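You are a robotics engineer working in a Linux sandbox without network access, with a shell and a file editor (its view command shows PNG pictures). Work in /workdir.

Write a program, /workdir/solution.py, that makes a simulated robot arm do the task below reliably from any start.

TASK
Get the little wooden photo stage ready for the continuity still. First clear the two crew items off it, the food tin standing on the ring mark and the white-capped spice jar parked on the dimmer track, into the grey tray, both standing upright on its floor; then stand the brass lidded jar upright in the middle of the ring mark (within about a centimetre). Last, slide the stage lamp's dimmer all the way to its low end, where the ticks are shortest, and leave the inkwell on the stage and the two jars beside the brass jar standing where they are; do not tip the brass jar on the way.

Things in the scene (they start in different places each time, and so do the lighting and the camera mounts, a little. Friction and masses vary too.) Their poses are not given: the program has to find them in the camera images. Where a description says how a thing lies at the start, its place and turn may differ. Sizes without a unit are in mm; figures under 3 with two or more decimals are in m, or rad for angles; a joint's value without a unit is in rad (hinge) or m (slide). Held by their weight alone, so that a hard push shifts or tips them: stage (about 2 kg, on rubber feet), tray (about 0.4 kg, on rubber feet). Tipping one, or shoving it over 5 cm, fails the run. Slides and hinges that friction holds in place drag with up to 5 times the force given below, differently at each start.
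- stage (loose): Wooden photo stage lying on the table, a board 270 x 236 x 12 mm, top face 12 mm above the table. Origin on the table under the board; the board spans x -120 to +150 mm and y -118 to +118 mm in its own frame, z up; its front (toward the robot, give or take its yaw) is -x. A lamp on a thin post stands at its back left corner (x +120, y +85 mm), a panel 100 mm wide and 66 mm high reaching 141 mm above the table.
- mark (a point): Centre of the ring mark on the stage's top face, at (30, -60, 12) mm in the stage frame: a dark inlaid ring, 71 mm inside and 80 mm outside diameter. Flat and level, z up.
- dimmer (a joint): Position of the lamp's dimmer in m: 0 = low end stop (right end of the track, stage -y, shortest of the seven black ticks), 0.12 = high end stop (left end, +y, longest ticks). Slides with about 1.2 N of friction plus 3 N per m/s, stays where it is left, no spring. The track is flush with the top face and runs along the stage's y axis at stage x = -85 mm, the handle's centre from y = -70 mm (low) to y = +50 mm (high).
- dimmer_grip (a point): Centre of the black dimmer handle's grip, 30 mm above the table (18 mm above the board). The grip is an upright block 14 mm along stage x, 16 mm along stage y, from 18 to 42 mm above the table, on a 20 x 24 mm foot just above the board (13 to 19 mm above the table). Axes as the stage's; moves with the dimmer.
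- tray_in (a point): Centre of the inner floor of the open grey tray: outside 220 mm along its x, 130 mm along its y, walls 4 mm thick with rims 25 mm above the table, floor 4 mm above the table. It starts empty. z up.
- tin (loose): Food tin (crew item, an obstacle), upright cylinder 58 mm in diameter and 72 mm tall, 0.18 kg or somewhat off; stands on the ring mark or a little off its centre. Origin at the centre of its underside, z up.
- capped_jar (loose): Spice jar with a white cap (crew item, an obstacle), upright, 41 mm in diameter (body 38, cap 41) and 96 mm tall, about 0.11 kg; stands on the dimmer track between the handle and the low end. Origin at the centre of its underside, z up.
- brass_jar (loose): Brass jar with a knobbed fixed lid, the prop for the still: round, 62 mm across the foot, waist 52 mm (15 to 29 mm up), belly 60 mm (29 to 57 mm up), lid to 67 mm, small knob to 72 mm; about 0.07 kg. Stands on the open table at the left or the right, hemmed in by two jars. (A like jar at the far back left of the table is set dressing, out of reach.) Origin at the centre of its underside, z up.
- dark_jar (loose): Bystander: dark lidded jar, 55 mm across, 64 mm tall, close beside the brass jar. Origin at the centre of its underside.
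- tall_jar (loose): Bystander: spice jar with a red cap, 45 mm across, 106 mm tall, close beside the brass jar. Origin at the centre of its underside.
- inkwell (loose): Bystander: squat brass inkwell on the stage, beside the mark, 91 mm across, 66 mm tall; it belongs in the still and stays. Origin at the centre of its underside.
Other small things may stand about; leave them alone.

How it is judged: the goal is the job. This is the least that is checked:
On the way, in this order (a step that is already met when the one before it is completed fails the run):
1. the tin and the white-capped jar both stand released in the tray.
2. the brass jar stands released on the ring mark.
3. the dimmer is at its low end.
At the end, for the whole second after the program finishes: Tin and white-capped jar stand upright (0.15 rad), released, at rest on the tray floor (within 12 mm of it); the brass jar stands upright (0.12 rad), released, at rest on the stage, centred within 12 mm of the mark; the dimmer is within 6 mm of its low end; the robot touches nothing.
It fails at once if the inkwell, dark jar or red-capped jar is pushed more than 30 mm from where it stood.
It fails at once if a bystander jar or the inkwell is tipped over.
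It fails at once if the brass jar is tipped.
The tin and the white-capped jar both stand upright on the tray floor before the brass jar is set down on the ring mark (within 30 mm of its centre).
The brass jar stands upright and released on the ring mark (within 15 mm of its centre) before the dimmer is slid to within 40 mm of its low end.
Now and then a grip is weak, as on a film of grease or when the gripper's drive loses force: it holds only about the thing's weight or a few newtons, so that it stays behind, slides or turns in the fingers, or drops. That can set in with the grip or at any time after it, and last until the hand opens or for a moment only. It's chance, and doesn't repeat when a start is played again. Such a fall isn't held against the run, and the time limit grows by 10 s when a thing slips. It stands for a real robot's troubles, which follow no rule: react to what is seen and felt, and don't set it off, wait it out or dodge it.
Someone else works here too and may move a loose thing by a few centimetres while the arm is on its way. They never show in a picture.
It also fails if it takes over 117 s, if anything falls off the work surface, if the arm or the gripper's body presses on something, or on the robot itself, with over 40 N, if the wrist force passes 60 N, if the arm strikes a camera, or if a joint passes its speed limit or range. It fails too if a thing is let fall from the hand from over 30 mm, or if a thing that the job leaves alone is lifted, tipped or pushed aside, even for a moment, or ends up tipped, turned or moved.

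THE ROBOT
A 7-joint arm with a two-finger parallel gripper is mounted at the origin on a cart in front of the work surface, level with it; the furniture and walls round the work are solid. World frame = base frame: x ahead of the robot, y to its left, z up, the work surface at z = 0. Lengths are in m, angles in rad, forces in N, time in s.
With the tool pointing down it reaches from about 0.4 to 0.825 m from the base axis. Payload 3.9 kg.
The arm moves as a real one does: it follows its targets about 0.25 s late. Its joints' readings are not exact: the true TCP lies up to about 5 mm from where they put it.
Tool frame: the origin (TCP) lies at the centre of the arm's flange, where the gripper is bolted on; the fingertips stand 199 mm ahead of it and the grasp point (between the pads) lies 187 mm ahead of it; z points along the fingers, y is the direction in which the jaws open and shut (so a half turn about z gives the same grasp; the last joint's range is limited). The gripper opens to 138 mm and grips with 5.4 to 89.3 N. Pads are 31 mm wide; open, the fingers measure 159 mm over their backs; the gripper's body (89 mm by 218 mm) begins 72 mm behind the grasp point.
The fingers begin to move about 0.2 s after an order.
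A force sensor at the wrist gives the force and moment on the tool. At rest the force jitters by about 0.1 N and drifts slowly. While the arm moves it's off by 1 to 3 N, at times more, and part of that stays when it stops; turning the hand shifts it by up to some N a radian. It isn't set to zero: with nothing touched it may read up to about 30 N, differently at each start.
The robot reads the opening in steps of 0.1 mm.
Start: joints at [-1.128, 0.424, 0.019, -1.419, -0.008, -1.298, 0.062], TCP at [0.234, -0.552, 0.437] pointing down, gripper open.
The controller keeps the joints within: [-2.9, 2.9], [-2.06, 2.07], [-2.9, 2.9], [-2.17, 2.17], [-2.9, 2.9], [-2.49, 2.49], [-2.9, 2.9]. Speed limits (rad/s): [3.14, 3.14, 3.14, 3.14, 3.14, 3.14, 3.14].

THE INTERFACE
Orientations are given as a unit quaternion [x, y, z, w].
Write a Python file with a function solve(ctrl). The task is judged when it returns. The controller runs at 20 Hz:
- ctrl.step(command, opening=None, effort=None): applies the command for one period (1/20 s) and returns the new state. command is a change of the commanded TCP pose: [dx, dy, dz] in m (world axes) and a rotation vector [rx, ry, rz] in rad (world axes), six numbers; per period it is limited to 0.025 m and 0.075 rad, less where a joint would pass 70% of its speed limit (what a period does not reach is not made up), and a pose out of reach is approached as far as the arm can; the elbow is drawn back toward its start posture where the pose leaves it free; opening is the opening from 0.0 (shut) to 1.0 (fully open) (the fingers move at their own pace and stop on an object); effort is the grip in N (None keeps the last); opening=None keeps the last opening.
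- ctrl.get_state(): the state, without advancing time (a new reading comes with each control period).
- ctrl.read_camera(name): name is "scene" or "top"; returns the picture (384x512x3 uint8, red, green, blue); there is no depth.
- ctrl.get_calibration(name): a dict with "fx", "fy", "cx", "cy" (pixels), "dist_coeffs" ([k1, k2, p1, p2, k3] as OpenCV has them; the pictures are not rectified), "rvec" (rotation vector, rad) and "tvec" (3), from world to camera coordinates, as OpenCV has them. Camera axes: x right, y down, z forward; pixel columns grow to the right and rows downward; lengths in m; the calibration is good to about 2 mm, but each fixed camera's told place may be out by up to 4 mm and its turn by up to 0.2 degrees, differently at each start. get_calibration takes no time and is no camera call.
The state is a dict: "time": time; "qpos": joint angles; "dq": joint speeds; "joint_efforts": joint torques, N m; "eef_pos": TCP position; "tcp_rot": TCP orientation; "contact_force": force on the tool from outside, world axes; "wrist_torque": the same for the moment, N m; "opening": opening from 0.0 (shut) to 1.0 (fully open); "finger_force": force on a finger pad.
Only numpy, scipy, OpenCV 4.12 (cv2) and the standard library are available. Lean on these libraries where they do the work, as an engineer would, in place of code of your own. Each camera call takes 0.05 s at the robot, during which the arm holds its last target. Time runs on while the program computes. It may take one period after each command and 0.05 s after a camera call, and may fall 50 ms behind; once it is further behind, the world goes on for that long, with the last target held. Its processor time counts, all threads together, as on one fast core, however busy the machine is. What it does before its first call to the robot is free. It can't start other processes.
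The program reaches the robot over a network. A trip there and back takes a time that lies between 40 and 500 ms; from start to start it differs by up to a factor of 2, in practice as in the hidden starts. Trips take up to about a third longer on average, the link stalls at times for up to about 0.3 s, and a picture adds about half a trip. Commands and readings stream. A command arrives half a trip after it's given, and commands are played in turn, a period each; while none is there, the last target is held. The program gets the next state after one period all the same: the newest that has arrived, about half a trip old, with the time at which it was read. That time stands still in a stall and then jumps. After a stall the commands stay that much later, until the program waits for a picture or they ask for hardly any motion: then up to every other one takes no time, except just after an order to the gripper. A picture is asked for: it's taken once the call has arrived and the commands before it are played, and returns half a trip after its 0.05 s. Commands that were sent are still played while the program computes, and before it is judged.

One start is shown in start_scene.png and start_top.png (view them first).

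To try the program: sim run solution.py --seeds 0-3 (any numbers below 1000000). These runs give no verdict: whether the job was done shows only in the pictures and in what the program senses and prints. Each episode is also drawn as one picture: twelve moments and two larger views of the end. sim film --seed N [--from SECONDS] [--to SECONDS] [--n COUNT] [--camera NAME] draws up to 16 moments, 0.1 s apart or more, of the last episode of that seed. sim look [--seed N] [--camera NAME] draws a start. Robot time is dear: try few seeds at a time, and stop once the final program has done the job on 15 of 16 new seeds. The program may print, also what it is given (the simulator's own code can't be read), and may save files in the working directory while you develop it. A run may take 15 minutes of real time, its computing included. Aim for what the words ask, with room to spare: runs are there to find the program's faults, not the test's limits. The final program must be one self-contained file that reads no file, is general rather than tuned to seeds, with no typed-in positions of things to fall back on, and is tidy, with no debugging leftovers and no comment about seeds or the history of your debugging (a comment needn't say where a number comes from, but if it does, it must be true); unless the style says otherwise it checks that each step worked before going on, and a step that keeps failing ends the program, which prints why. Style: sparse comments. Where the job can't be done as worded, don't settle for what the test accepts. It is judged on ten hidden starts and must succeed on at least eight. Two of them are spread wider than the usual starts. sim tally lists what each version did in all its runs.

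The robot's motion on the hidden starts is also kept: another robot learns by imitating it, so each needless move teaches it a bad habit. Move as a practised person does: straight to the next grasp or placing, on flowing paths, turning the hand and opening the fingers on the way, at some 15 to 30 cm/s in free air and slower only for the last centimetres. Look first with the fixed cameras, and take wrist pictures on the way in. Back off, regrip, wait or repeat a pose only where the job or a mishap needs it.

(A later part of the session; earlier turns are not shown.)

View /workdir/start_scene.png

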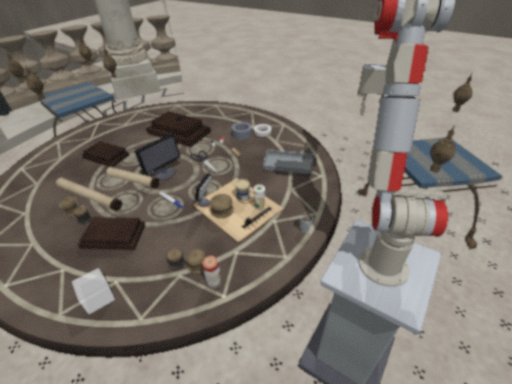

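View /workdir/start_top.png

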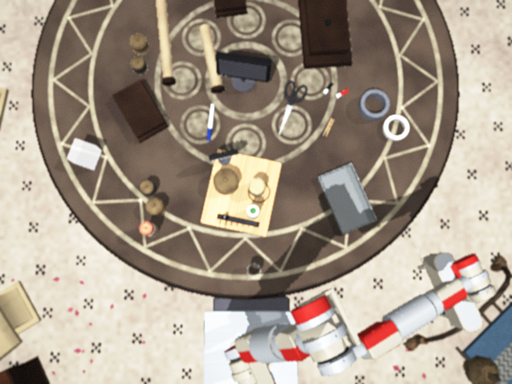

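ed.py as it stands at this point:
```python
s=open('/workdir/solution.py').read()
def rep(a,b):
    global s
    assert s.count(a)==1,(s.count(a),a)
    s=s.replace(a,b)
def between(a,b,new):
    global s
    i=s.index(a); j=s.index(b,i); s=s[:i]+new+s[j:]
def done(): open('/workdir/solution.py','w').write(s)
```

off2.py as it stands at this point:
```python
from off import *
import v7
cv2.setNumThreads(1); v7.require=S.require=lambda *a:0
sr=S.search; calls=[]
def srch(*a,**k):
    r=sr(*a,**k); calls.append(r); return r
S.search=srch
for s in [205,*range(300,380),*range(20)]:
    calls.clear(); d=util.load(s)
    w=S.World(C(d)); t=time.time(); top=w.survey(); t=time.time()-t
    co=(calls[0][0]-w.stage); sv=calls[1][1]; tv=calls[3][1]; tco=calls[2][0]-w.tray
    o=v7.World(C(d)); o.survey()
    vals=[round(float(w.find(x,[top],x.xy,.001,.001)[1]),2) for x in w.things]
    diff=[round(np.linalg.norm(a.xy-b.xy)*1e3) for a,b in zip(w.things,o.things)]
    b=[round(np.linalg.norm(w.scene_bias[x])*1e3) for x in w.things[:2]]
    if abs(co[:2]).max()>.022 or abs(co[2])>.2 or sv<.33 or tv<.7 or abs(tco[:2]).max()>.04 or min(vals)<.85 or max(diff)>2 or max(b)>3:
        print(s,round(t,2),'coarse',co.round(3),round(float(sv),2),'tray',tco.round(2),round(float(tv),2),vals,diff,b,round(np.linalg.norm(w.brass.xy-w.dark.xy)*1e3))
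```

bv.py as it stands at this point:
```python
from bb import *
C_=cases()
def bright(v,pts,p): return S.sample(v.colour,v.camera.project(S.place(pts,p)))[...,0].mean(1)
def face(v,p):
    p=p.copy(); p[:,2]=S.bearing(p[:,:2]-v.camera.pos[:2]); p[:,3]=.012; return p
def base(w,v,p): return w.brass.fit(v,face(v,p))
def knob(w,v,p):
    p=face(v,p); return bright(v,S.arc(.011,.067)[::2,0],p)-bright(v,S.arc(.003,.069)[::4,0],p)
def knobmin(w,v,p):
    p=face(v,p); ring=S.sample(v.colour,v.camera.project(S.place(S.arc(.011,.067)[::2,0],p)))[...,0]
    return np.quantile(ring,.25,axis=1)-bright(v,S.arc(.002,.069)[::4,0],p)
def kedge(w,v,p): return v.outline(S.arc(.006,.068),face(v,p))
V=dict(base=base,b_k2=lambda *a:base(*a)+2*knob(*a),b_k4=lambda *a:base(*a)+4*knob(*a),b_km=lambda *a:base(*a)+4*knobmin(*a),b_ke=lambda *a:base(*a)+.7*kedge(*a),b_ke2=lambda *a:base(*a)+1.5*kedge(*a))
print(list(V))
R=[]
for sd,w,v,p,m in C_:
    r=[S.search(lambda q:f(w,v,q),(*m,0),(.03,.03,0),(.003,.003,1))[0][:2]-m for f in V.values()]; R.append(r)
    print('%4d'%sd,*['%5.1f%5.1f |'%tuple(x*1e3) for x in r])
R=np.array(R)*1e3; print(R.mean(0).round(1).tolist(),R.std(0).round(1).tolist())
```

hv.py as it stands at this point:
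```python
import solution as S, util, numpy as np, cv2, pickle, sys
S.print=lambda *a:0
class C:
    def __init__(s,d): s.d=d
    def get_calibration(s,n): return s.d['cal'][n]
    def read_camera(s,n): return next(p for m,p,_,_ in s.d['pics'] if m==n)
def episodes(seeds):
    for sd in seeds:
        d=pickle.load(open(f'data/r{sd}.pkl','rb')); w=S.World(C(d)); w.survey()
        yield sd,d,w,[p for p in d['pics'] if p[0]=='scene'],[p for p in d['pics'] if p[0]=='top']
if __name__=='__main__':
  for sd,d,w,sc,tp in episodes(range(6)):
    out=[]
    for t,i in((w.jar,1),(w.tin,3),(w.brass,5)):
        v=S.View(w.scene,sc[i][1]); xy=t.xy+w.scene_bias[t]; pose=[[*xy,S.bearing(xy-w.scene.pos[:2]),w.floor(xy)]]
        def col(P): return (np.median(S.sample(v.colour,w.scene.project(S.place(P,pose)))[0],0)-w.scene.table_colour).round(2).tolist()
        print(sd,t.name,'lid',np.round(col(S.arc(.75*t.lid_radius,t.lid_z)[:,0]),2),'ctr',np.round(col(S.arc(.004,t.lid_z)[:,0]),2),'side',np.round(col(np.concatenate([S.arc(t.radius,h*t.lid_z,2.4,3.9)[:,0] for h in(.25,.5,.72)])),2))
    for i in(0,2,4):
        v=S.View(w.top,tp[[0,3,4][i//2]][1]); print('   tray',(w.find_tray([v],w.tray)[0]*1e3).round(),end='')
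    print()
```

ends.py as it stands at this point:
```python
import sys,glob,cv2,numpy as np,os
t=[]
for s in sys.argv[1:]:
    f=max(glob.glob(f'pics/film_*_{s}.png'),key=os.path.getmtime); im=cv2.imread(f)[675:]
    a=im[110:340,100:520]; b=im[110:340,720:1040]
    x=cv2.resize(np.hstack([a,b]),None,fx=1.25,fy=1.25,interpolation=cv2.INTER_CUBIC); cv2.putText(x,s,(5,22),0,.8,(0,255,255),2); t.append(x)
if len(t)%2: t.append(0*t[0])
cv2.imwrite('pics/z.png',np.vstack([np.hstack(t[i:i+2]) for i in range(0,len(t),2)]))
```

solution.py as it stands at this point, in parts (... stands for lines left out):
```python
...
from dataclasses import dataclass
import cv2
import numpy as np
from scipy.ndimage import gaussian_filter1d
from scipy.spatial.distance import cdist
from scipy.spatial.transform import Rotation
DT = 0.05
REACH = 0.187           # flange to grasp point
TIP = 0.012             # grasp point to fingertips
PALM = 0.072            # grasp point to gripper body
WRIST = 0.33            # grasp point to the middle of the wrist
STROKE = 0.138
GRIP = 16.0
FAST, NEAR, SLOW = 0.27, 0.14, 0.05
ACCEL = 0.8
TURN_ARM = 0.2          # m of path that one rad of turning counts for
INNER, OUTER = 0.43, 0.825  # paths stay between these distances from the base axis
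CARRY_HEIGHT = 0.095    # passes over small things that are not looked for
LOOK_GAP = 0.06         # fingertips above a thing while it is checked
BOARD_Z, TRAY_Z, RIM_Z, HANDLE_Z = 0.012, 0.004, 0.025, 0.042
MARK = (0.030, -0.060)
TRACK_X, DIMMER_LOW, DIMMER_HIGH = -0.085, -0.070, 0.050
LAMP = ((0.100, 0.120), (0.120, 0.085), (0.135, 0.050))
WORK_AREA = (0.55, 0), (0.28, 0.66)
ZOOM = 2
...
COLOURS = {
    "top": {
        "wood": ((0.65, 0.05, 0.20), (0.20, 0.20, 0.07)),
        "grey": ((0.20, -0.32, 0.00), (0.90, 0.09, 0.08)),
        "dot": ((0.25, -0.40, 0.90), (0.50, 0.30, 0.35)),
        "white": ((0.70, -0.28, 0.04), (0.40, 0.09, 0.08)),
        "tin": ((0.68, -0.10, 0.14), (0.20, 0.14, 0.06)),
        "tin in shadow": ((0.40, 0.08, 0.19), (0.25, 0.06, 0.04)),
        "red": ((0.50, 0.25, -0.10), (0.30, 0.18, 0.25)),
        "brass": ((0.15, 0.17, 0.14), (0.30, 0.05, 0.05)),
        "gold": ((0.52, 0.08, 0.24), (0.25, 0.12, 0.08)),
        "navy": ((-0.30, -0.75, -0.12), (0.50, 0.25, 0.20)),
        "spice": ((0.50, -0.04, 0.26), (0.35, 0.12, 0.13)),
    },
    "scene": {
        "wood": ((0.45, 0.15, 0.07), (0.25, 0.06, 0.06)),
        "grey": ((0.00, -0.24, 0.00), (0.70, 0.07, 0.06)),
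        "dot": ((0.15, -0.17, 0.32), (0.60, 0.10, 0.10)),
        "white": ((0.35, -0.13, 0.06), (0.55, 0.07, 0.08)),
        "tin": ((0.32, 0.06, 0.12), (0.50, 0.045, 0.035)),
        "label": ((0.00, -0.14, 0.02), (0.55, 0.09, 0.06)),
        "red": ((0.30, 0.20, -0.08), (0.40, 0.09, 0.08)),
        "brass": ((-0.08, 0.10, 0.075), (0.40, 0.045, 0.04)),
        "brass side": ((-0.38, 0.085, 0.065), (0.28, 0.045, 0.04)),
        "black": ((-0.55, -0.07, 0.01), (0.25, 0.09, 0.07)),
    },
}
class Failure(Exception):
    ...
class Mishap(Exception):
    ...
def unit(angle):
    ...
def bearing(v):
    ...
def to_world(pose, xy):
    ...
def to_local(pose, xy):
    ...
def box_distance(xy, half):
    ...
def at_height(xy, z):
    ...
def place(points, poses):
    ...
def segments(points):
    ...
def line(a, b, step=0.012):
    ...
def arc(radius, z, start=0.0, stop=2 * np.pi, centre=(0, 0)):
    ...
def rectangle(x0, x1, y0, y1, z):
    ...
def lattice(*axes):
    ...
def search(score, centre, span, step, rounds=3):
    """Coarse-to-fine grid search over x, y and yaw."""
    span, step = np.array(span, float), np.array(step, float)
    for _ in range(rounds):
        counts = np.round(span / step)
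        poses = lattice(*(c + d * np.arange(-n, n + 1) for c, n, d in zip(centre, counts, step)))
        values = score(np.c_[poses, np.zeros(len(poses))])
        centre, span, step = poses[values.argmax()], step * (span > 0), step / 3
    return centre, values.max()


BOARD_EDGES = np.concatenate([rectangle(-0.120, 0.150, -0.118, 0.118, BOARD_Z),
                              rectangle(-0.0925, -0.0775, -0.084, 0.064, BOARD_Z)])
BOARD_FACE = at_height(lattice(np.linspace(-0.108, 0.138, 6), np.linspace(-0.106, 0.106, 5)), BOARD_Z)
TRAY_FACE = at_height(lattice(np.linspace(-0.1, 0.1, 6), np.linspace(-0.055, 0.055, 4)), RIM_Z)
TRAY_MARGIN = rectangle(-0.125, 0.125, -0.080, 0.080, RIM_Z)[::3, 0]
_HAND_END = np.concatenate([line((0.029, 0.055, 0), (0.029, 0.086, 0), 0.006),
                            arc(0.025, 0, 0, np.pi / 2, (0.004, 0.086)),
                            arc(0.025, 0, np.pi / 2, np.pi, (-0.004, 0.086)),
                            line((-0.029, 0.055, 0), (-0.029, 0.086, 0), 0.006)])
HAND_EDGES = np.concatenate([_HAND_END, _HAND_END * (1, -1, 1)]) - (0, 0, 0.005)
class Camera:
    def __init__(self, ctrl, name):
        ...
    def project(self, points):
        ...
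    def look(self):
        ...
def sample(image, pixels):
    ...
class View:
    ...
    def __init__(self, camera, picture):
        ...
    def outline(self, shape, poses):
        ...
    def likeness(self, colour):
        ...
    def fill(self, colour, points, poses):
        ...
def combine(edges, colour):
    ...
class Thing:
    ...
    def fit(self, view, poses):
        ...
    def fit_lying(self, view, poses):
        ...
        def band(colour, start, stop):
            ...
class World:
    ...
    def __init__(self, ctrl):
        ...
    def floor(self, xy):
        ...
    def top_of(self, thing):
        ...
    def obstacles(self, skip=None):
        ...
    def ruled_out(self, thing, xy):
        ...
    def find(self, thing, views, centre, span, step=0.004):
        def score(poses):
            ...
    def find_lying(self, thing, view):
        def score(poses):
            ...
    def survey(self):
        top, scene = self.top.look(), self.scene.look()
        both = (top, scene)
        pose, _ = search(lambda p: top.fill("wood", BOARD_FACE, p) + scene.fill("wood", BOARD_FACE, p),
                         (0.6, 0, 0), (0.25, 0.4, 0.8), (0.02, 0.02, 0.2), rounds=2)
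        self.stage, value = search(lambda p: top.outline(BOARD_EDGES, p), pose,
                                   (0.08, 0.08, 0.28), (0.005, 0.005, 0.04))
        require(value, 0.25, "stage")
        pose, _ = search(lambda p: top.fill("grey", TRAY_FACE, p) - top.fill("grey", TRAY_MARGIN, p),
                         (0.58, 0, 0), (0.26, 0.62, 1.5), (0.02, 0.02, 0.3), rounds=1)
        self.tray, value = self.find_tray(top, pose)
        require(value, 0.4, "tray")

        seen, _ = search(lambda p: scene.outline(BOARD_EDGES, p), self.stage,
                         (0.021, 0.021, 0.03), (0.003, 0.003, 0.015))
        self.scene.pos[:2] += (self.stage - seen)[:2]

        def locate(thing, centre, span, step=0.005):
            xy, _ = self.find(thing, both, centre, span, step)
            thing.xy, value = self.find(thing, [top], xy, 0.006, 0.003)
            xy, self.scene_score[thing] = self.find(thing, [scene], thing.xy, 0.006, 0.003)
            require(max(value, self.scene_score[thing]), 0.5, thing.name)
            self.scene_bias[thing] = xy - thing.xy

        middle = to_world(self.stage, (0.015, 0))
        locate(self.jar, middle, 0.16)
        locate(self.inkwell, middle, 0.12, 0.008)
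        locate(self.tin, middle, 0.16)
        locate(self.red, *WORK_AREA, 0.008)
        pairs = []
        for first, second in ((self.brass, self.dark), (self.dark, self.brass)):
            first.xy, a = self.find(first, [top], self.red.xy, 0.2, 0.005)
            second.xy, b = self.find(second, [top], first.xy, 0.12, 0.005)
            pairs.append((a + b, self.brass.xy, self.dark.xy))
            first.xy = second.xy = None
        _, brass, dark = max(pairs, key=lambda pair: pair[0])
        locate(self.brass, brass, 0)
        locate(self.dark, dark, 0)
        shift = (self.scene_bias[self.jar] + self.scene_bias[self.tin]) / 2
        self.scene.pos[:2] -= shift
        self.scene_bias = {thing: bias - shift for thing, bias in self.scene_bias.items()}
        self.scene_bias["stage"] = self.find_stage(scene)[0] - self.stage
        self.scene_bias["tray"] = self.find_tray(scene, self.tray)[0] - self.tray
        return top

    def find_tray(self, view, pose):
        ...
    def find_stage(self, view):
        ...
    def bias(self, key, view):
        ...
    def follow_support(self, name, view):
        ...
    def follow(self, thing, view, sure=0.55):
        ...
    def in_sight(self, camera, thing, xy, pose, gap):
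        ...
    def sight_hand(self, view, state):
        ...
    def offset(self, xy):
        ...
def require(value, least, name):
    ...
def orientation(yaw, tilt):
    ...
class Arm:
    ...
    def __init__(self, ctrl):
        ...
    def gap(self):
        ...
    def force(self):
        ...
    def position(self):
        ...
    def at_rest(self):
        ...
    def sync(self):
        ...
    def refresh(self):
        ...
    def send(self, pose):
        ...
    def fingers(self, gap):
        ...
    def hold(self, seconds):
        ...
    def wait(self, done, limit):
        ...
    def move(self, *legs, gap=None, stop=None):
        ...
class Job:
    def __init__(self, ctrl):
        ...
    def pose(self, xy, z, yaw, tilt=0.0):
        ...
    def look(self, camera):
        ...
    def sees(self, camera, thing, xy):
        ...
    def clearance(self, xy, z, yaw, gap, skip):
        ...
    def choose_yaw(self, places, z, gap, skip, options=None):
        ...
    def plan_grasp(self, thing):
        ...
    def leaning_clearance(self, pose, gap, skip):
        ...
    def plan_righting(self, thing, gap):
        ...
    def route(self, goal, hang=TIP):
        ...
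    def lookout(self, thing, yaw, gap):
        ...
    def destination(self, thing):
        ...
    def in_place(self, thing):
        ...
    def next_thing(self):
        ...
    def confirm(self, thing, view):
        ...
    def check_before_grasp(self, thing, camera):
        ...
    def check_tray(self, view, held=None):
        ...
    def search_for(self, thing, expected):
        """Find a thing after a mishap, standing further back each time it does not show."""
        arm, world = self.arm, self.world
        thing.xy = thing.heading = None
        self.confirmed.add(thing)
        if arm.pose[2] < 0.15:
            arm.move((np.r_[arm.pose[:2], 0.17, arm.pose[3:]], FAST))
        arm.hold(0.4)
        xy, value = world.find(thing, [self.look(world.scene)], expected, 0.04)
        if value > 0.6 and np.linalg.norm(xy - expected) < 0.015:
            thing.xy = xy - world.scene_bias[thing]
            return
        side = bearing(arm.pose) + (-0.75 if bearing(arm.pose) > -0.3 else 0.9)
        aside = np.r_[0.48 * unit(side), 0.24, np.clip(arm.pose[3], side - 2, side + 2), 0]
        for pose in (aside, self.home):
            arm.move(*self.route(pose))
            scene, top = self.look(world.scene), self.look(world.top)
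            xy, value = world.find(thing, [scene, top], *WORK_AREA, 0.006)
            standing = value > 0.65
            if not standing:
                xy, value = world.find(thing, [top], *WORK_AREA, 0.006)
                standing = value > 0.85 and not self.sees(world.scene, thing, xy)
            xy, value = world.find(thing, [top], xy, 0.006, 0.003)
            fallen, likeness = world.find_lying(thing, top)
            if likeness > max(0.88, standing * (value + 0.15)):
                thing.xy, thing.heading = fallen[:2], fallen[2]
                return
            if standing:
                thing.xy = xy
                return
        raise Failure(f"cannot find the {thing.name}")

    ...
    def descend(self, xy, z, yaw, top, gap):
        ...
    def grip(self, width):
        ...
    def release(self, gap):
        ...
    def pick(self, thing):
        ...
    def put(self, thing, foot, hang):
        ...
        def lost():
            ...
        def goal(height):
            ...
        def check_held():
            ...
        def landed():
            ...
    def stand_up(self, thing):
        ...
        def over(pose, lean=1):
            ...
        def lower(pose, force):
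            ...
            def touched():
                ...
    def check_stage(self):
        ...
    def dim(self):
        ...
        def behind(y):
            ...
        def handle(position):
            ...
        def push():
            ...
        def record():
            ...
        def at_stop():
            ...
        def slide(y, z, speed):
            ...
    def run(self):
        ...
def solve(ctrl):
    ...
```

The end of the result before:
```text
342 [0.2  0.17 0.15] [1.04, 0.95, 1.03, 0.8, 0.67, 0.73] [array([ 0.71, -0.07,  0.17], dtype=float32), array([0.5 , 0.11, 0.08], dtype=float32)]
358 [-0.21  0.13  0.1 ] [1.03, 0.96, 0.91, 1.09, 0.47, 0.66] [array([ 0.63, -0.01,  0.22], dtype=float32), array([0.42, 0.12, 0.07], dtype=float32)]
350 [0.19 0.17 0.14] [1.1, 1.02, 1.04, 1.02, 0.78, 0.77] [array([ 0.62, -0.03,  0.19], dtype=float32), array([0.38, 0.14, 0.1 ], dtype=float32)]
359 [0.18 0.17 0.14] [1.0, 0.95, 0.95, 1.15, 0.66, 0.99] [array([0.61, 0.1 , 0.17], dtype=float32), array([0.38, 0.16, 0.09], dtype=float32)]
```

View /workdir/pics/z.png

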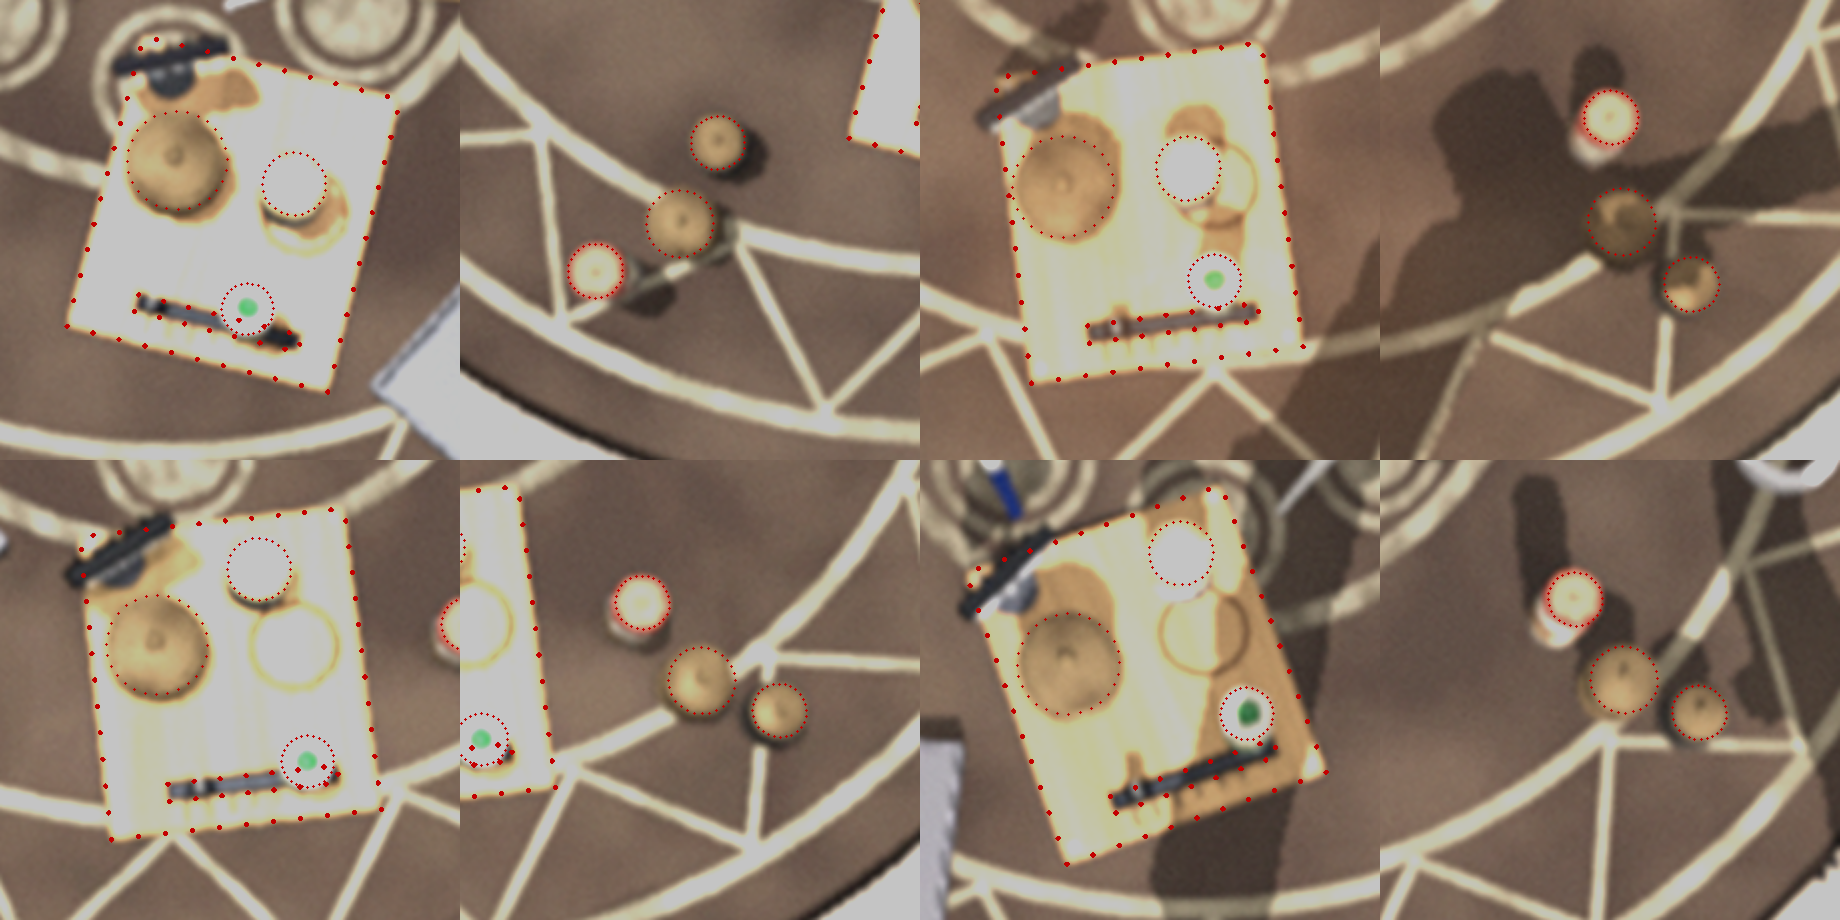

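```bash
cd /workdir && python3 - <<'EOF'
from ed import *
rep('np.linspace(-0.108, 0.138, 6), np.linspace(-0.106, 0.106, 5)','np.linspace(-0.110, 0.140, 10), np.linspace(-0.108, 0.108, 8)')
rep('(0.08, 0.08, 0.28), (0.005, 0.005, 0.04)','(0.07, 0.07, 0.24), (0.005, 0.005, 0.04)')
rep('''        "gold": (''','''        "brass in shadow": ((-0.25, 0.13, 0.10), (0.25, 0.04, 0.04)),
        "gold": (''')
done()
EOF
sed -i 's/max(diff)>2/max(diff[:5])>2/' off2.py; python3 off2.py; sed -i 's/^V=.*/V=dict(base=base)/' bv.py; python3 bv.py | tr '\n' ' '
cat > fo.py <<'EOF'
from hv import *
for sd,d,w,sc,tp in episodes([210]):
    w.tray=np.array([0.3899, 0.26, -0.0583]); w.jar.xy=np.array([0.343, 0.2627])
    p=[p for p in tp if 17<p[2]['time']<18][0]; print('\n',w.follow(w.jar,S.View(w.top,p[1])),w.jar.xy)
    p=[p for p in sc if 15<p[2]['time']<16][0]; print(w.follow(w.jar,S.View(w.scene,p[1])),w.jar.xy)
EOF
python3 fo.py; cat ly2.py | head -30
```

```text
205 0.59 coarse [-0.006  0.005  0.018] 0.4 tray [ 0.01 -0.01  0.04] 0.87 [1.07, 0.81, 0.94, 1.17, 1.22, 1.28] [0, 2, 0, 0, 0, 2] [3, 3] 78
307 0.48 coarse [-0.016 -0.004 -0.013] 0.39 tray [ 0.01 -0.    0.06] 0.72 [1.18, 0.77, 0.86, 1.16, 1.11, 1.21] [0, 3, 0, 0, 0, 1] [1, 1] 74
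342 0.46 coarse [-0.002 -0.001  0.067] 0.41 tray [ 0.   -0.   -0.14] 0.92 [1.23, 1.11, 1.07, 1.38, 1.14, 1.31] [0, 12, 0, 0, 7, 1] [1, 1] 76
358 0.45 coarse [-0.005  0.002  0.018] 0.36 tray [ 0.01  0.   -0.1 ] 0.82 [1.24, 0.87, 0.76, 0.97, 1.35, 1.01] [0, 0, 1, 0, 0, 2] [1, 1] 78
359 0.47 coarse [-0.009  0.     0.013] 0.38 tray [0.01 0.01 0.12] 0.82 [1.15, 0.8, 1.13, 1.13, 1.25, 1.16] [0, 1, 0, 0, 0, 2] [2, 2] 69
369 0.43 coarse [-0.001  0.003 -0.009] 0.32 tray [ 0.01  0.01 -0.12] 0.87 [1.18, 0.97, 1.19, 1.26, 1.26, 1.27] [0, 0, 0, 0, 0, 1] [2, 2] 71
['base']    1   0.7 -3.3 |    2  -2.7 -4.7 |    3   1.0 -0.7 |    4   1.7  1.0 |    5  -2.0  5.0 |    6   1.0  1.0 |    7   1.3 -4.3 |    9  -7.7 -3.3 |   11  -7.3 -3.7 |   12  -0.3 -3.3 |   13   1.3 -1.7 |   14   3.0  2.3 |   15  -0.7  5.3 |   16   0.7  2.3 |   17   1.0  0.3 |  103   1.3 -0.7 |  110   1.0 -2.3 |  112   1.0 -0.7 |  207  -2.7  5.7 |  207  -5.3 -4.0 |  210   1.0 -1.0 | [[-0.6, -0.5]] [[2.9, 3.1]] 
 False [0.343  0.2627]
True [0.343  0.2627]
from hv import *
import time
G={901:'jar',900:'tin',905:'tin',906:'brass'}
for sd,d,w,sc,tp in episodes(G):
    t=getattr(w,G[sd]); v=S.View(w.top,tp[-1][1]); vs=S.View(w.scene,sc[-1][1])
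    if t is not w.jar: w.jar.xy=None
    if t is w.brass: w.tin.xy=None
    t0=time.time(); p,val=w.find_lying(t,v,np.array((.55,0)),.65)
    flip=S.search(lambda q:t.fit_lying(v,q+(0,0,0,w.floor(p[:2]))),p+(0,0,np.pi),(.009,.009,.3),(.003,.003,.075))[1]
    print(sd,p.round(3),round(val,2),'flip',round(flip,2),round(time.time()-t0,2),'upright there',w.find(t,[v],p[:2],.03)[1],w.find(t,[v,vs],p[:2],.03)[1])
for sd,d,w,sc,tp in episodes((2,3,4,7,8,9,10,11,12,13,14,15,16,17)):
    out=[]
    for j in(0,3,-1):
        v=S.View(w.top,tp[j][1]); keep=[t.xy for t in w.things]
        if j: w.jar.xy=w.tin.xy=w.brass.xy=None
        for t in w.things[:3]:
            p,val=w.find_lying(t,v,np.array((.55,0)),.65); out.append('%.2f(%.2f,%.2f)'%(val,*p[:2]))
        out.append('|')
    print(sd,*out)
```

```bash
cd /workdir && sed -i 's/,v,np.array((.55,0)),.65)/,v)/' ly2.py && python3 ly2.py | cut -c1-200; awk 'length>120{print FNR": "$0}' solution.py; python3 -m pyflakes solution.py; cp solution.py v8.py; sim run solution.py --seeds 205,207,210,358
```

```text
901 [0.491 0.328 1.209] 1.02 flip 0.14 0.61 upright there 0.7937418 0.3965298
900 [0.413 0.302 2.044] 1.0 flip 0.91 0.28 upright there 0.533327 0.3044753
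905 [ 0.504 -0.327  0.744] 1.05 flip 0.94 0.42 upright there 0.3224474 0.18381844
906 [0.558 0.025 3.582] 1.29 flip 1.18 0.03 upright there 1.1450126 0.74278057
2 0.73(0.58,0.04) 0.42(0.60,-0.01) 0.97(0.47,-0.38) | 0.76(0.56,-0.01) 0.44(0.54,0.00) 0.97(0.47,-0.38) | 0.55(0.83,0.22) 0.13(0.62,0.11) 1.00(0.67,-0.00) |
3 0.66(0.63,-0.17) 0.30(0.63,-0.16) 0.90(0.43,-0.32) | 0.63(0.54,-0.13) 0.33(0.58,-0.16) 0.89(0.42,-0.32) | 0.56(0.52,0.40) 0.17(0.53,-0.01) 1.07(0.67,-0.14) |
4 0.67(0.49,-0.06) 0.27(0.58,-0.09) 0.85(0.46,-0.27) | 0.84(0.60,-0.15) 0.49(0.50,0.01) 0.82(0.46,-0.27) | 0.54(0.82,-0.16) 0.12(0.47,-0.09) 1.00(0.55,-0.08) |
7 0.73(0.51,-0.03) 0.26(0.56,-0.06) 0.97(0.51,-0.34) | 0.66(0.57,-0.02) 0.39(0.55,-0.07) 0.96(0.51,-0.34) | 0.62(0.56,0.36) 0.11(0.50,0.35) 1.00(0.58,-0.07) |
8 0.59(0.55,0.08) 0.32(0.68,0.10) 0.98(0.39,0.36) | 0.75(0.46,0.17) 0.35(0.60,0.06) 0.94(0.39,0.36) | 0.57(0.49,0.21) 0.34(0.54,0.05) 0.99(0.61,0.05) |
9 0.80(0.64,-0.05) 0.51(0.73,-0.03) 0.96(0.43,0.40) | 0.71(0.60,0.08) 0.24(0.61,0.08) 0.95(0.43,0.40) | 0.51(0.85,0.19) 0.09(0.74,0.14) 1.09(0.69,-0.04) |
10 0.72(0.60,-0.09) 0.29(0.61,-0.09) 0.87(0.54,-0.37) | 0.63(0.76,-0.13) 0.33(0.77,-0.02) 0.86(0.54,-0.38) | 0.65(0.59,0.28) 0.19(0.79,0.02) 0.99(0.68,-0.10) |
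11 0.86(0.52,-0.14) 0.33(0.53,-0.13) 0.82(0.45,0.37) | 0.71(0.54,-0.07) 0.43(0.67,-0.22) 0.82(0.45,0.37) | 0.62(0.52,-0.35) 0.21(0.54,-0.35) 0.97(0.58,-0.18) |
12 0.73(0.50,0.08) 0.66(0.57,0.05) 0.92(0.51,-0.39) | 0.81(0.57,0.01) 0.40(0.59,0.02) 0.92(0.50,-0.39) | 0.58(0.83,-0.14) 0.16(0.45,0.16) 0.99(0.56,0.04) |
13 0.78(0.48,-0.07) 0.24(0.66,-0.08) 0.96(0.44,-0.26) | 0.70(0.64,-0.13) 0.32(0.47,-0.06) 0.94(0.44,-0.27) | 0.52(0.81,-0.12) 0.11(0.67,0.05) 0.88(0.59,-0.08) |
14 0.73(0.52,-0.16) 0.32(0.56,-0.20) 0.90(0.50,0.38) | 0.73(0.53,-0.17) 0.33(0.50,-0.16) 0.90(0.50,0.38) | 0.68(0.51,-0.01) 0.27(0.50,-0.02) 1.06(0.62,-0.16) |
15 0.71(0.52,-0.03) 0.57(0.61,-0.07) 0.70(0.45,0.50) | 0.70(0.60,-0.08) 0.36(0.53,-0.07) 0.80(0.59,0.09) | 0.57(0.81,-0.15) 0.11(0.53,0.09) 1.00(0.61,-0.07) |
16 0.65(0.57,0.04) 0.31(0.60,-0.02) 0.88(0.52,-0.44) | 0.72(0.51,-0.04) 0.45(0.49,-0.02) 0.84(0.52,-0.44) | 0.55(0.48,0.43) 0.08(0.71,0.13) 0.98(0.60,-0.01) |
17 0.74(0.52,-0.01) 0.32(0.49,-0.02) 0.78(0.52,0.41) | 0.71(0.52,-0.04) 0.36(0.58,0.02) 0.78(0.52,0.41) | 0.74(0.59,-0.31) 0.12(0.80,0.18) 0.87(0.60,-0.01) |
seed 205: ran (43.79 s, 0.63 s of it while the program computed)
  peaks (forces smoothed over 0.04 s; joint_speed as a share of its limit): {'wrist_N': 8.61, 'joint_speed': 0.2}; upsets: ['tray was moved 21 mm at 8.8 s']
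  printed:
    Done: brass jar 4 mm off the mark, dimmer at -1 mm
seed 207: ran (42.42 s, 0.67 s of it while the program computed)
  peaks (forces smoothed over 0.04 s; joint_speed as a share of its limit): {'wrist_N': 13.94, 'joint_speed': 0.32}; upsets: ['tray was moved 16 mm at 8.3 s']
  printed:
    Done: brass jar 7 mm off the mark, dimmer at -1 mm
seed 210: ran (43.78 s, 0.72 s of it while the program computed)
  peaks (forces smoothed over 0.04 s; joint_speed as a share of its limit): {'wrist_N': 14.9, 'joint_speed': 0.25}; upsets: ['tray was moved 23 mm at 9.1 s']
  printed:
    Done: brass jar 1 mm off the mark, dimmer at 1 mm
seed 358: ran (44.73 s, 0.72 s of it while the program computed)
  peaks (forces smoothed over 0.04 s; joint_speed as a share of its limit): {'wrist_N': 10.84, 'joint_speed': 0.33}; upsets: ['tray was moved 29 mm at 9.9 s']
  printed:
    Done: brass jar 2 mm off the mark, dimmer at -1 mm
seed 205 drawn, picture: /workdir/pics/film_183_205.png
seed 207 drawn, picture: /workdir/pics/film_183_207.png
seed 210 drawn, picture: /workdir/pics/film_183_210.png
seed 358 drawn, picture: /workdir/pics/film_183_358.png
4 run
```

```bash
cd /workdir && sed -i 's/standing \* (value + 0.15)/standing * (value + 0.07)/' solution.py && cp solution.py v9.py && sim run solution.py --seeds 400-407 | grep -v drawn; python3 ends.py 400 401 402 403 404 405 406 407
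```

View /workdir/pics/z.png

```text
seed 400: ran (44.79 s, 0.77 s of it while the program computed)
  peaks (forces smoothed over 0.04 s; joint_speed as a share of its limit): {'wrist_N': 9.21, 'joint_speed': 0.2}
  printed:
    Done: brass jar 5 mm off the mark, dimmer at 1 mm
seed 401: ran (43.14 s, 0.86 s of it while the program computed)
  peaks (forces smoothed over 0.04 s; joint_speed as a share of its limit): {'wrist_N': 11.22, 'joint_speed': 0.32}; upsets: ['tray was moved 19 mm at 9.3 s']
  printed:
    Done: brass jar 3 mm off the mark, dimmer at 0 mm
seed 402: ran (45.07 s, 0.83 s of it while the program computed)
  peaks (forces smoothed over 0.04 s; joint_speed as a share of its limit): {'wrist_N': 7.79, 'joint_speed': 0.27}; upsets: ['tray was moved 20 mm at 9.2 s']
  printed:
    Done: brass jar 4 mm off the mark, dimmer at 0 mm
seed 403: ran (44.93 s, 0.8 s of it while the program computed)
  peaks (forces smoothed over 0.04 s; joint_speed as a share of its limit): {'wrist_N': 7.36, 'joint_speed': 0.32}; upsets: ['tray was moved 28 mm at 9.4 s']
  printed:
    Done: brass jar 2 mm off the mark, dimmer at 1 mm
seed 404: ran (45.26 s, 0.74 s of it while the program computed)
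  peaks (forces smoothed over 0.04 s; joint_speed as a share of its limit): {'wrist_N': 14.48, 'joint_speed': 0.3}; upsets: ['tray was moved 27 mm at 9.2 s']
  printed:
    Done: brass jar 5 mm off the mark, dimmer at 1 mm
seed 405: ran (41.54 s, 0.6 s of it while the program computed)
  peaks (forces smoothed over 0.04 s; joint_speed as a share of its limit): {'wrist_N': 12.22, 'joint_speed': 0.29}
  printed:
    Done: brass jar 2 mm off the mark, dimmer at -1 mm
seed 406: ran (41.12 s, 0.66 s of it while the program computed)
  peaks (forces smoothed over 0.04 s; joint_speed as a share of its limit): {'wrist_N': 8.77, 'joint_speed': 0.19}
  printed:
    Done: brass jar 2 mm off the mark, dimmer at -1 mm
seed 407: ran (44.94 s, 0.76 s of it while the program computed)
  peaks (forces smoothed over 0.04 s; joint_speed as a share of its limit): {'wrist_N': 15.51, 'joint_speed': 0.26}
  printed:
    Done: brass jar 2 mm off the mark, dimmer at -1 mm
8 run
```

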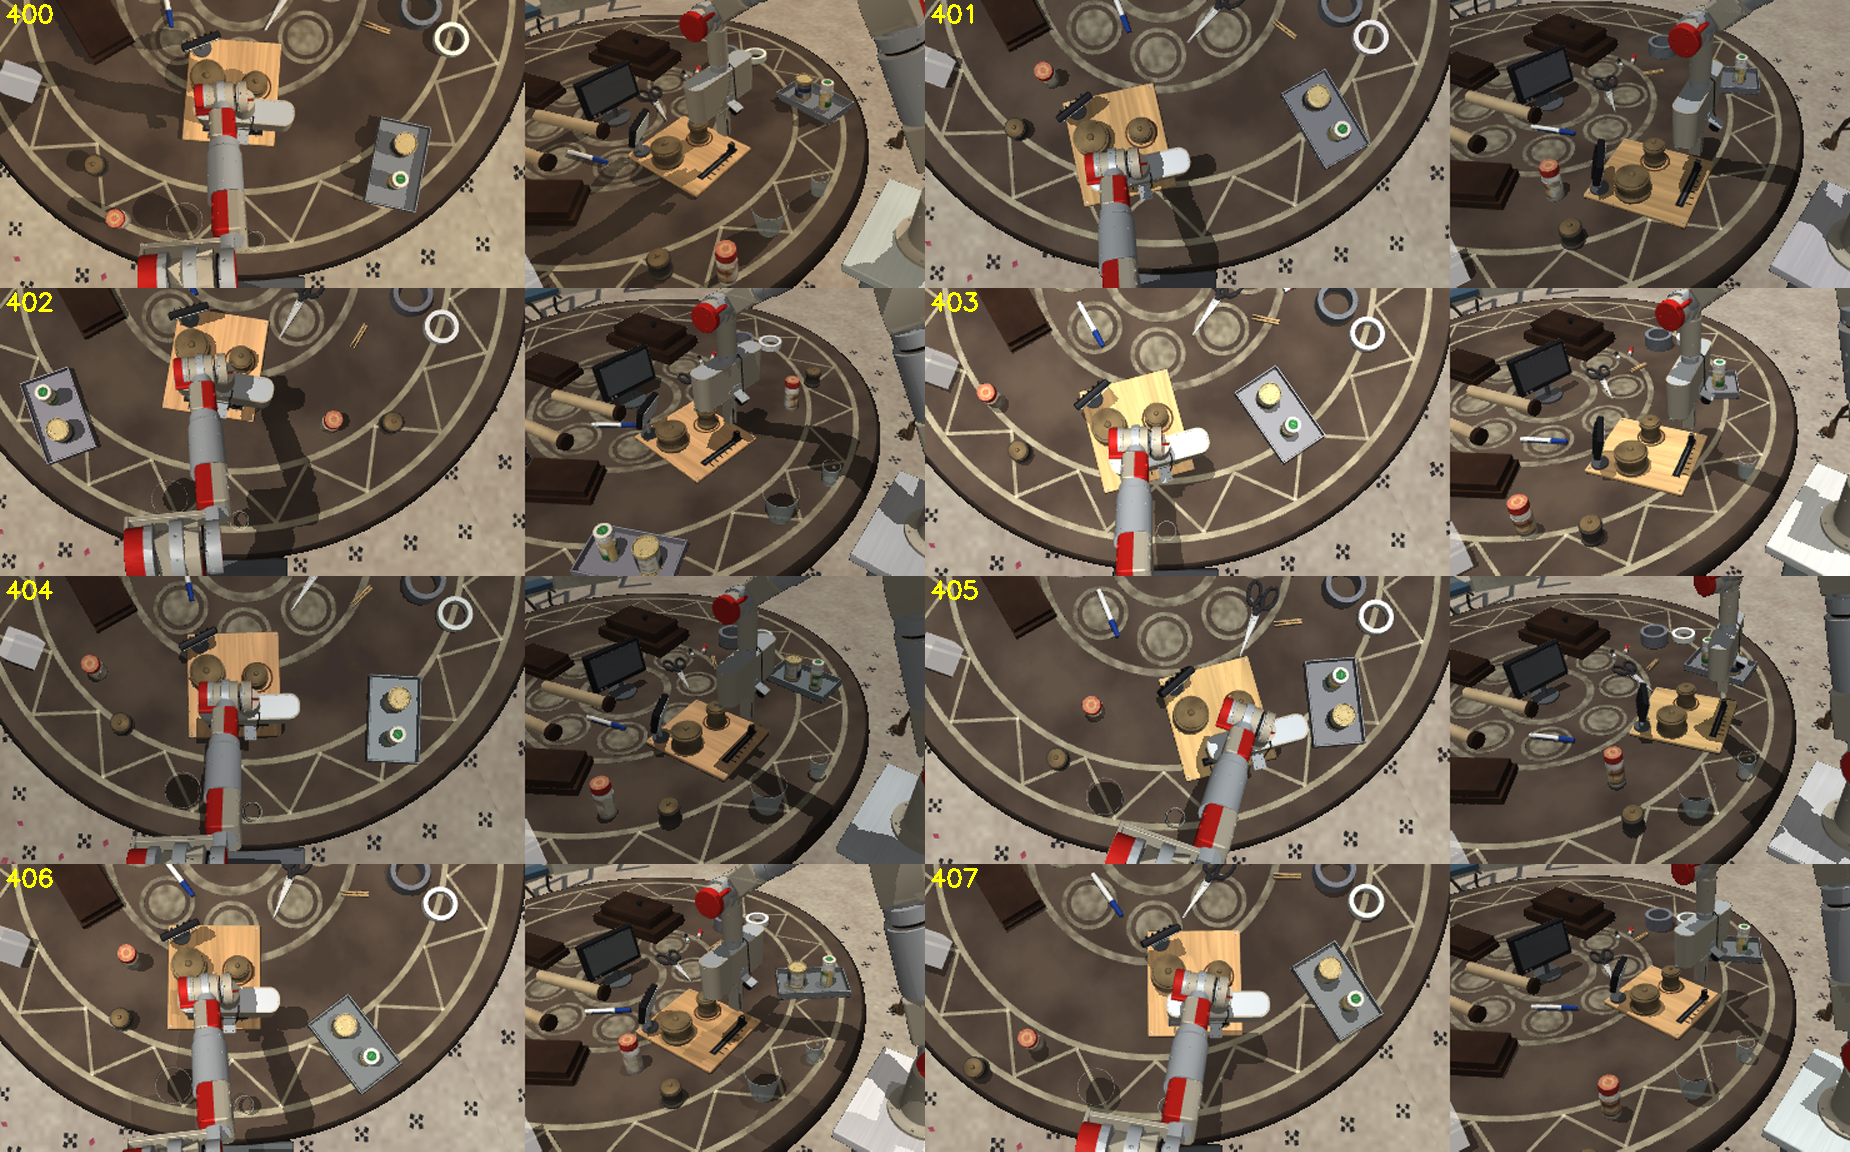

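```bash
cd /workdir && sim run solution.py --seeds 408-415 | grep -v drawn; python3 ends.py 408 409 410 411 412 413 414 415; sim tally | tail -9
```

View /workdir/pics/z.png

```text
seed 408: ran (48.8 s, 0.75 s of it while the program computed)
  peaks (forces smoothed over 0.04 s; joint_speed as a share of its limit): {'wrist_N': 7.54, 'joint_speed': 0.25}; upsets: ['tray was moved 26 mm at 8.6 s']
  printed:
    Trying again: the tin slipped out of the fingers
    Done: brass jar 4 mm off the mark, dimmer at -1 mm
seed 409: ran (46.32 s, 0.81 s of it while the program computed)
  peaks (forces smoothed over 0.04 s; joint_speed as a share of its limit): {'wrist_N': 7.94, 'joint_speed': 0.2}
  printed:
    Done: brass jar 2 mm off the mark, dimmer at -3 mm
seed 410: ran (44.06 s, 0.91 s of it while the program computed)
  peaks (forces smoothed over 0.04 s; joint_speed as a share of its limit): {'wrist_N': 8.98, 'joint_speed': 0.23}
  printed:
    Done: brass jar 2 mm off the mark, dimmer at -1 mm
seed 411: ran (46.01 s, 0.72 s of it while the program computed)
  peaks (forces smoothed over 0.04 s; joint_speed as a share of its limit): {'wrist_N': 11.74, 'joint_speed': 0.26}; upsets: ['tray was moved 29 mm at 10.5 s']
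  printed:
    Done: brass jar 4 mm off the mark, dimmer at -1 mm
seed 412: ran (44.09 s, 0.81 s of it while the program computed)
  peaks (forces smoothed over 0.04 s; joint_speed as a share of its limit): {'wrist_N': 8.76, 'joint_speed': 0.32}
  printed:
    Done: brass jar 1 mm off the mark, dimmer at -1 mm
seed 413: ran (43.63 s, 0.72 s of it while the program computed)
  peaks (forces smoothed over 0.04 s; joint_speed as a share of its limit): {'wrist_N': 9.65, 'joint_speed': 0.3}; upsets: ['tray was moved 29 mm at 8.7 s']
  printed:
    Done: brass jar 3 mm off the mark, dimmer at -2 mm
seed 414: ran (43.51 s, 0.68 s of it while the program computed)
  peaks (forces smoothed over 0.04 s; joint_speed as a share of its limit): {'wrist_N': 11.01, 'joint_speed': 0.31}
  printed:
    Done: brass jar 5 mm off the mark, dimmer at 0 mm
seed 415: ran (44.74 s, 0.69 s of it while the program computed)
  peaks (forces smoothed over 0.04 s; joint_speed as a share of its limit): {'wrist_N': 11.94, 'joint_speed': 0.25}
  printed:
    Done: brass jar 1 mm off the mark, dimmer at 1 mm
8 run
version 14, dev.py: 2 runs, on seeds 0,5; peak wrist force 8 N, highest fall 109 mm, largest shift of a thing to be left alone 0 mm
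version 15, dev.py: 1 runs, on seeds 6; peak wrist force 9 N, highest fall 82 mm, largest shift of a thing to be left alone 1 mm
version 16, solution.py: 4 runs, on seeds 100-103; peak wrist force 23 N, highest fall 0 mm, largest shift of a thing to be left alone 0 mm
version 17, dev.py: 3 runs, on seeds 103,110,112; peak wrist force 12 N, highest fall 0 mm, largest shift of a thing to be left alone 1 mm
version 18, solution.py: 17 runs, on seeds 103-119; peak wrist force 29 N, highest fall 0 mm, largest shift of a thing to be left alone 2 mm
version 19, solution.py: 12 runs, on seeds 117,200-210; peak wrist force 19 N, highest fall 0 mm, largest shift of a thing to be left alone 1 mm
version 20, dev.py: 2 runs, on seeds 207,210; peak wrist force 26 N, highest fall 0 mm, largest shift of a thing to be left alone 1 mm
version 21, solution.py: 4 runs, on seeds 205,207,210,358; peak wrist force 15 N, highest fall 0 mm, largest shift of a thing to be left alone 1 mm
version 22, solution.py as it stands: 16 runs, on seeds 400-415; peak wrist force 16 N, highest fall 0 mm, largest shift of a thing to be left alone 0 mm
```

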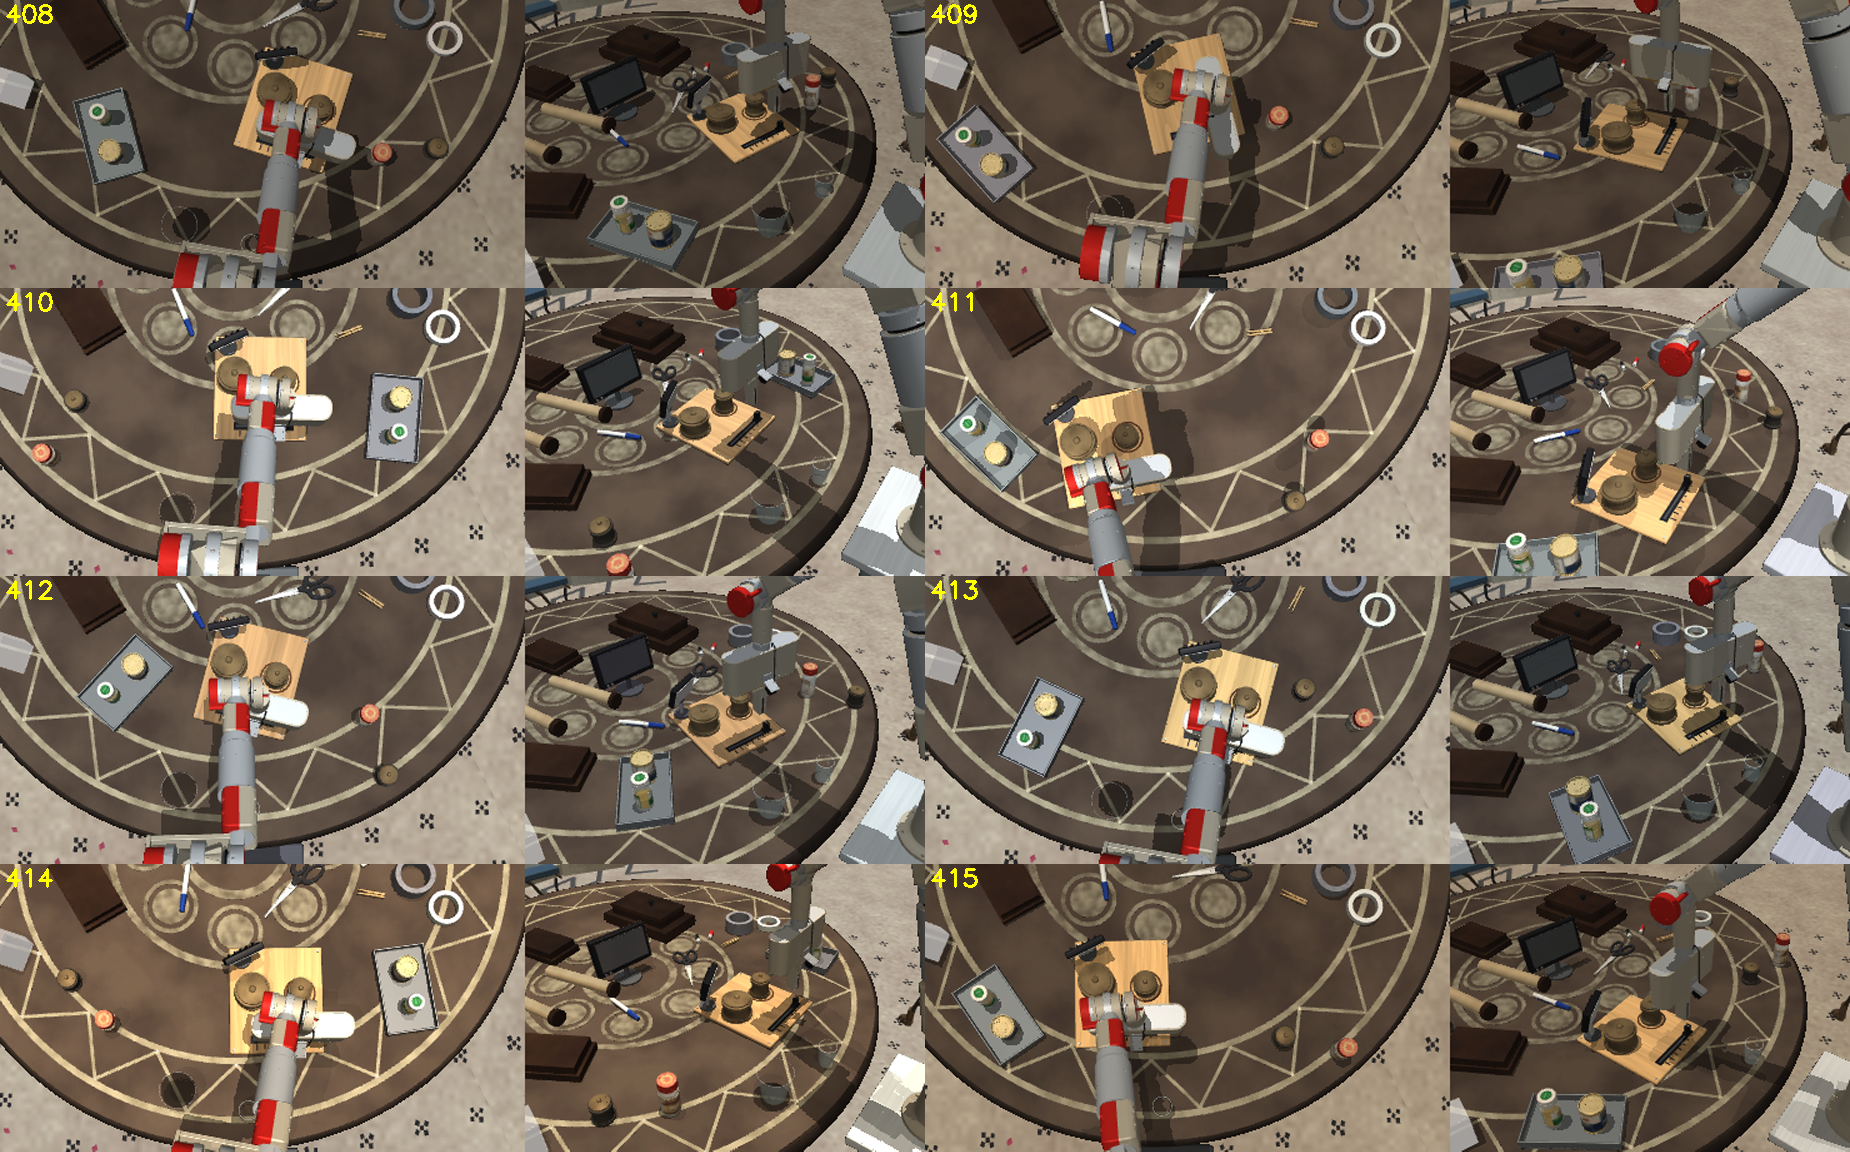

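```bash
cd /workdir && cmp solution.py v9.py && grep -n "^import\|^from\|print(\|open(\|seed\|#" solution.py | cut -c1-150; wc -l solution.py
```

```text
2:from dataclasses import dataclass
4:import cv2
5:import numpy as np
6:from scipy.ndimage import gaussian_filter1d
7:from scipy.spatial.distance import cdist
8:from scipy.spatial.transform import Rotation
11:REACH = 0.187           # flange to grasp point
12:TIP = 0.012             # grasp point to fingertips
13:PALM = 0.072            # grasp point to gripper body
14:WRIST = 0.33            # grasp point to the middle of the wrist
19:TURN_ARM = 0.2          # m of path that one rad of turning counts for
20:INNER, OUTER = 0.43, 0.825  # paths stay between these distances from the base axis
21:CARRY_HEIGHT = 0.095    # passes over small things that are not looked for
22:LOOK_GAP = 0.06         # fingertips above a thing while it is checked
31:# Mean and spread of (brightness, red - blue, greenness) in log units, relative to the table.
70:# ---------------------------------------------------------------- geometry
152:# ---------------------------------------------------------------- vision
238:    heading: float = None   # from foot to lid, if it has fallen over
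256:            # On the bright board a brass lid's near rim does not show and its shadow looks like brass; the knob helps.
480:# ---------------------------------------------------------------- motion
579:# ---------------------------------------------------------------- the job
601:    # Planning
731:    # Checking
801:    # Acting
832:            print("The grip is weak: gripping again")
864:        # Closing centres the thing between the jaws partly by leaning it, so its foot keeps some of that offset.
993:        # The path sinks as it goes, so that the fingers' friction holds the stage down rather than lifting it.
1026:                print("Trying again:", why)
1028:        print(f"Done: brass jar {miss * 1e3:.0f} mm off the mark, dimmer at {round(self.dimmer * 1e3)} mm")
1035:        print("Stopped:", why)
1035 solution.py
```

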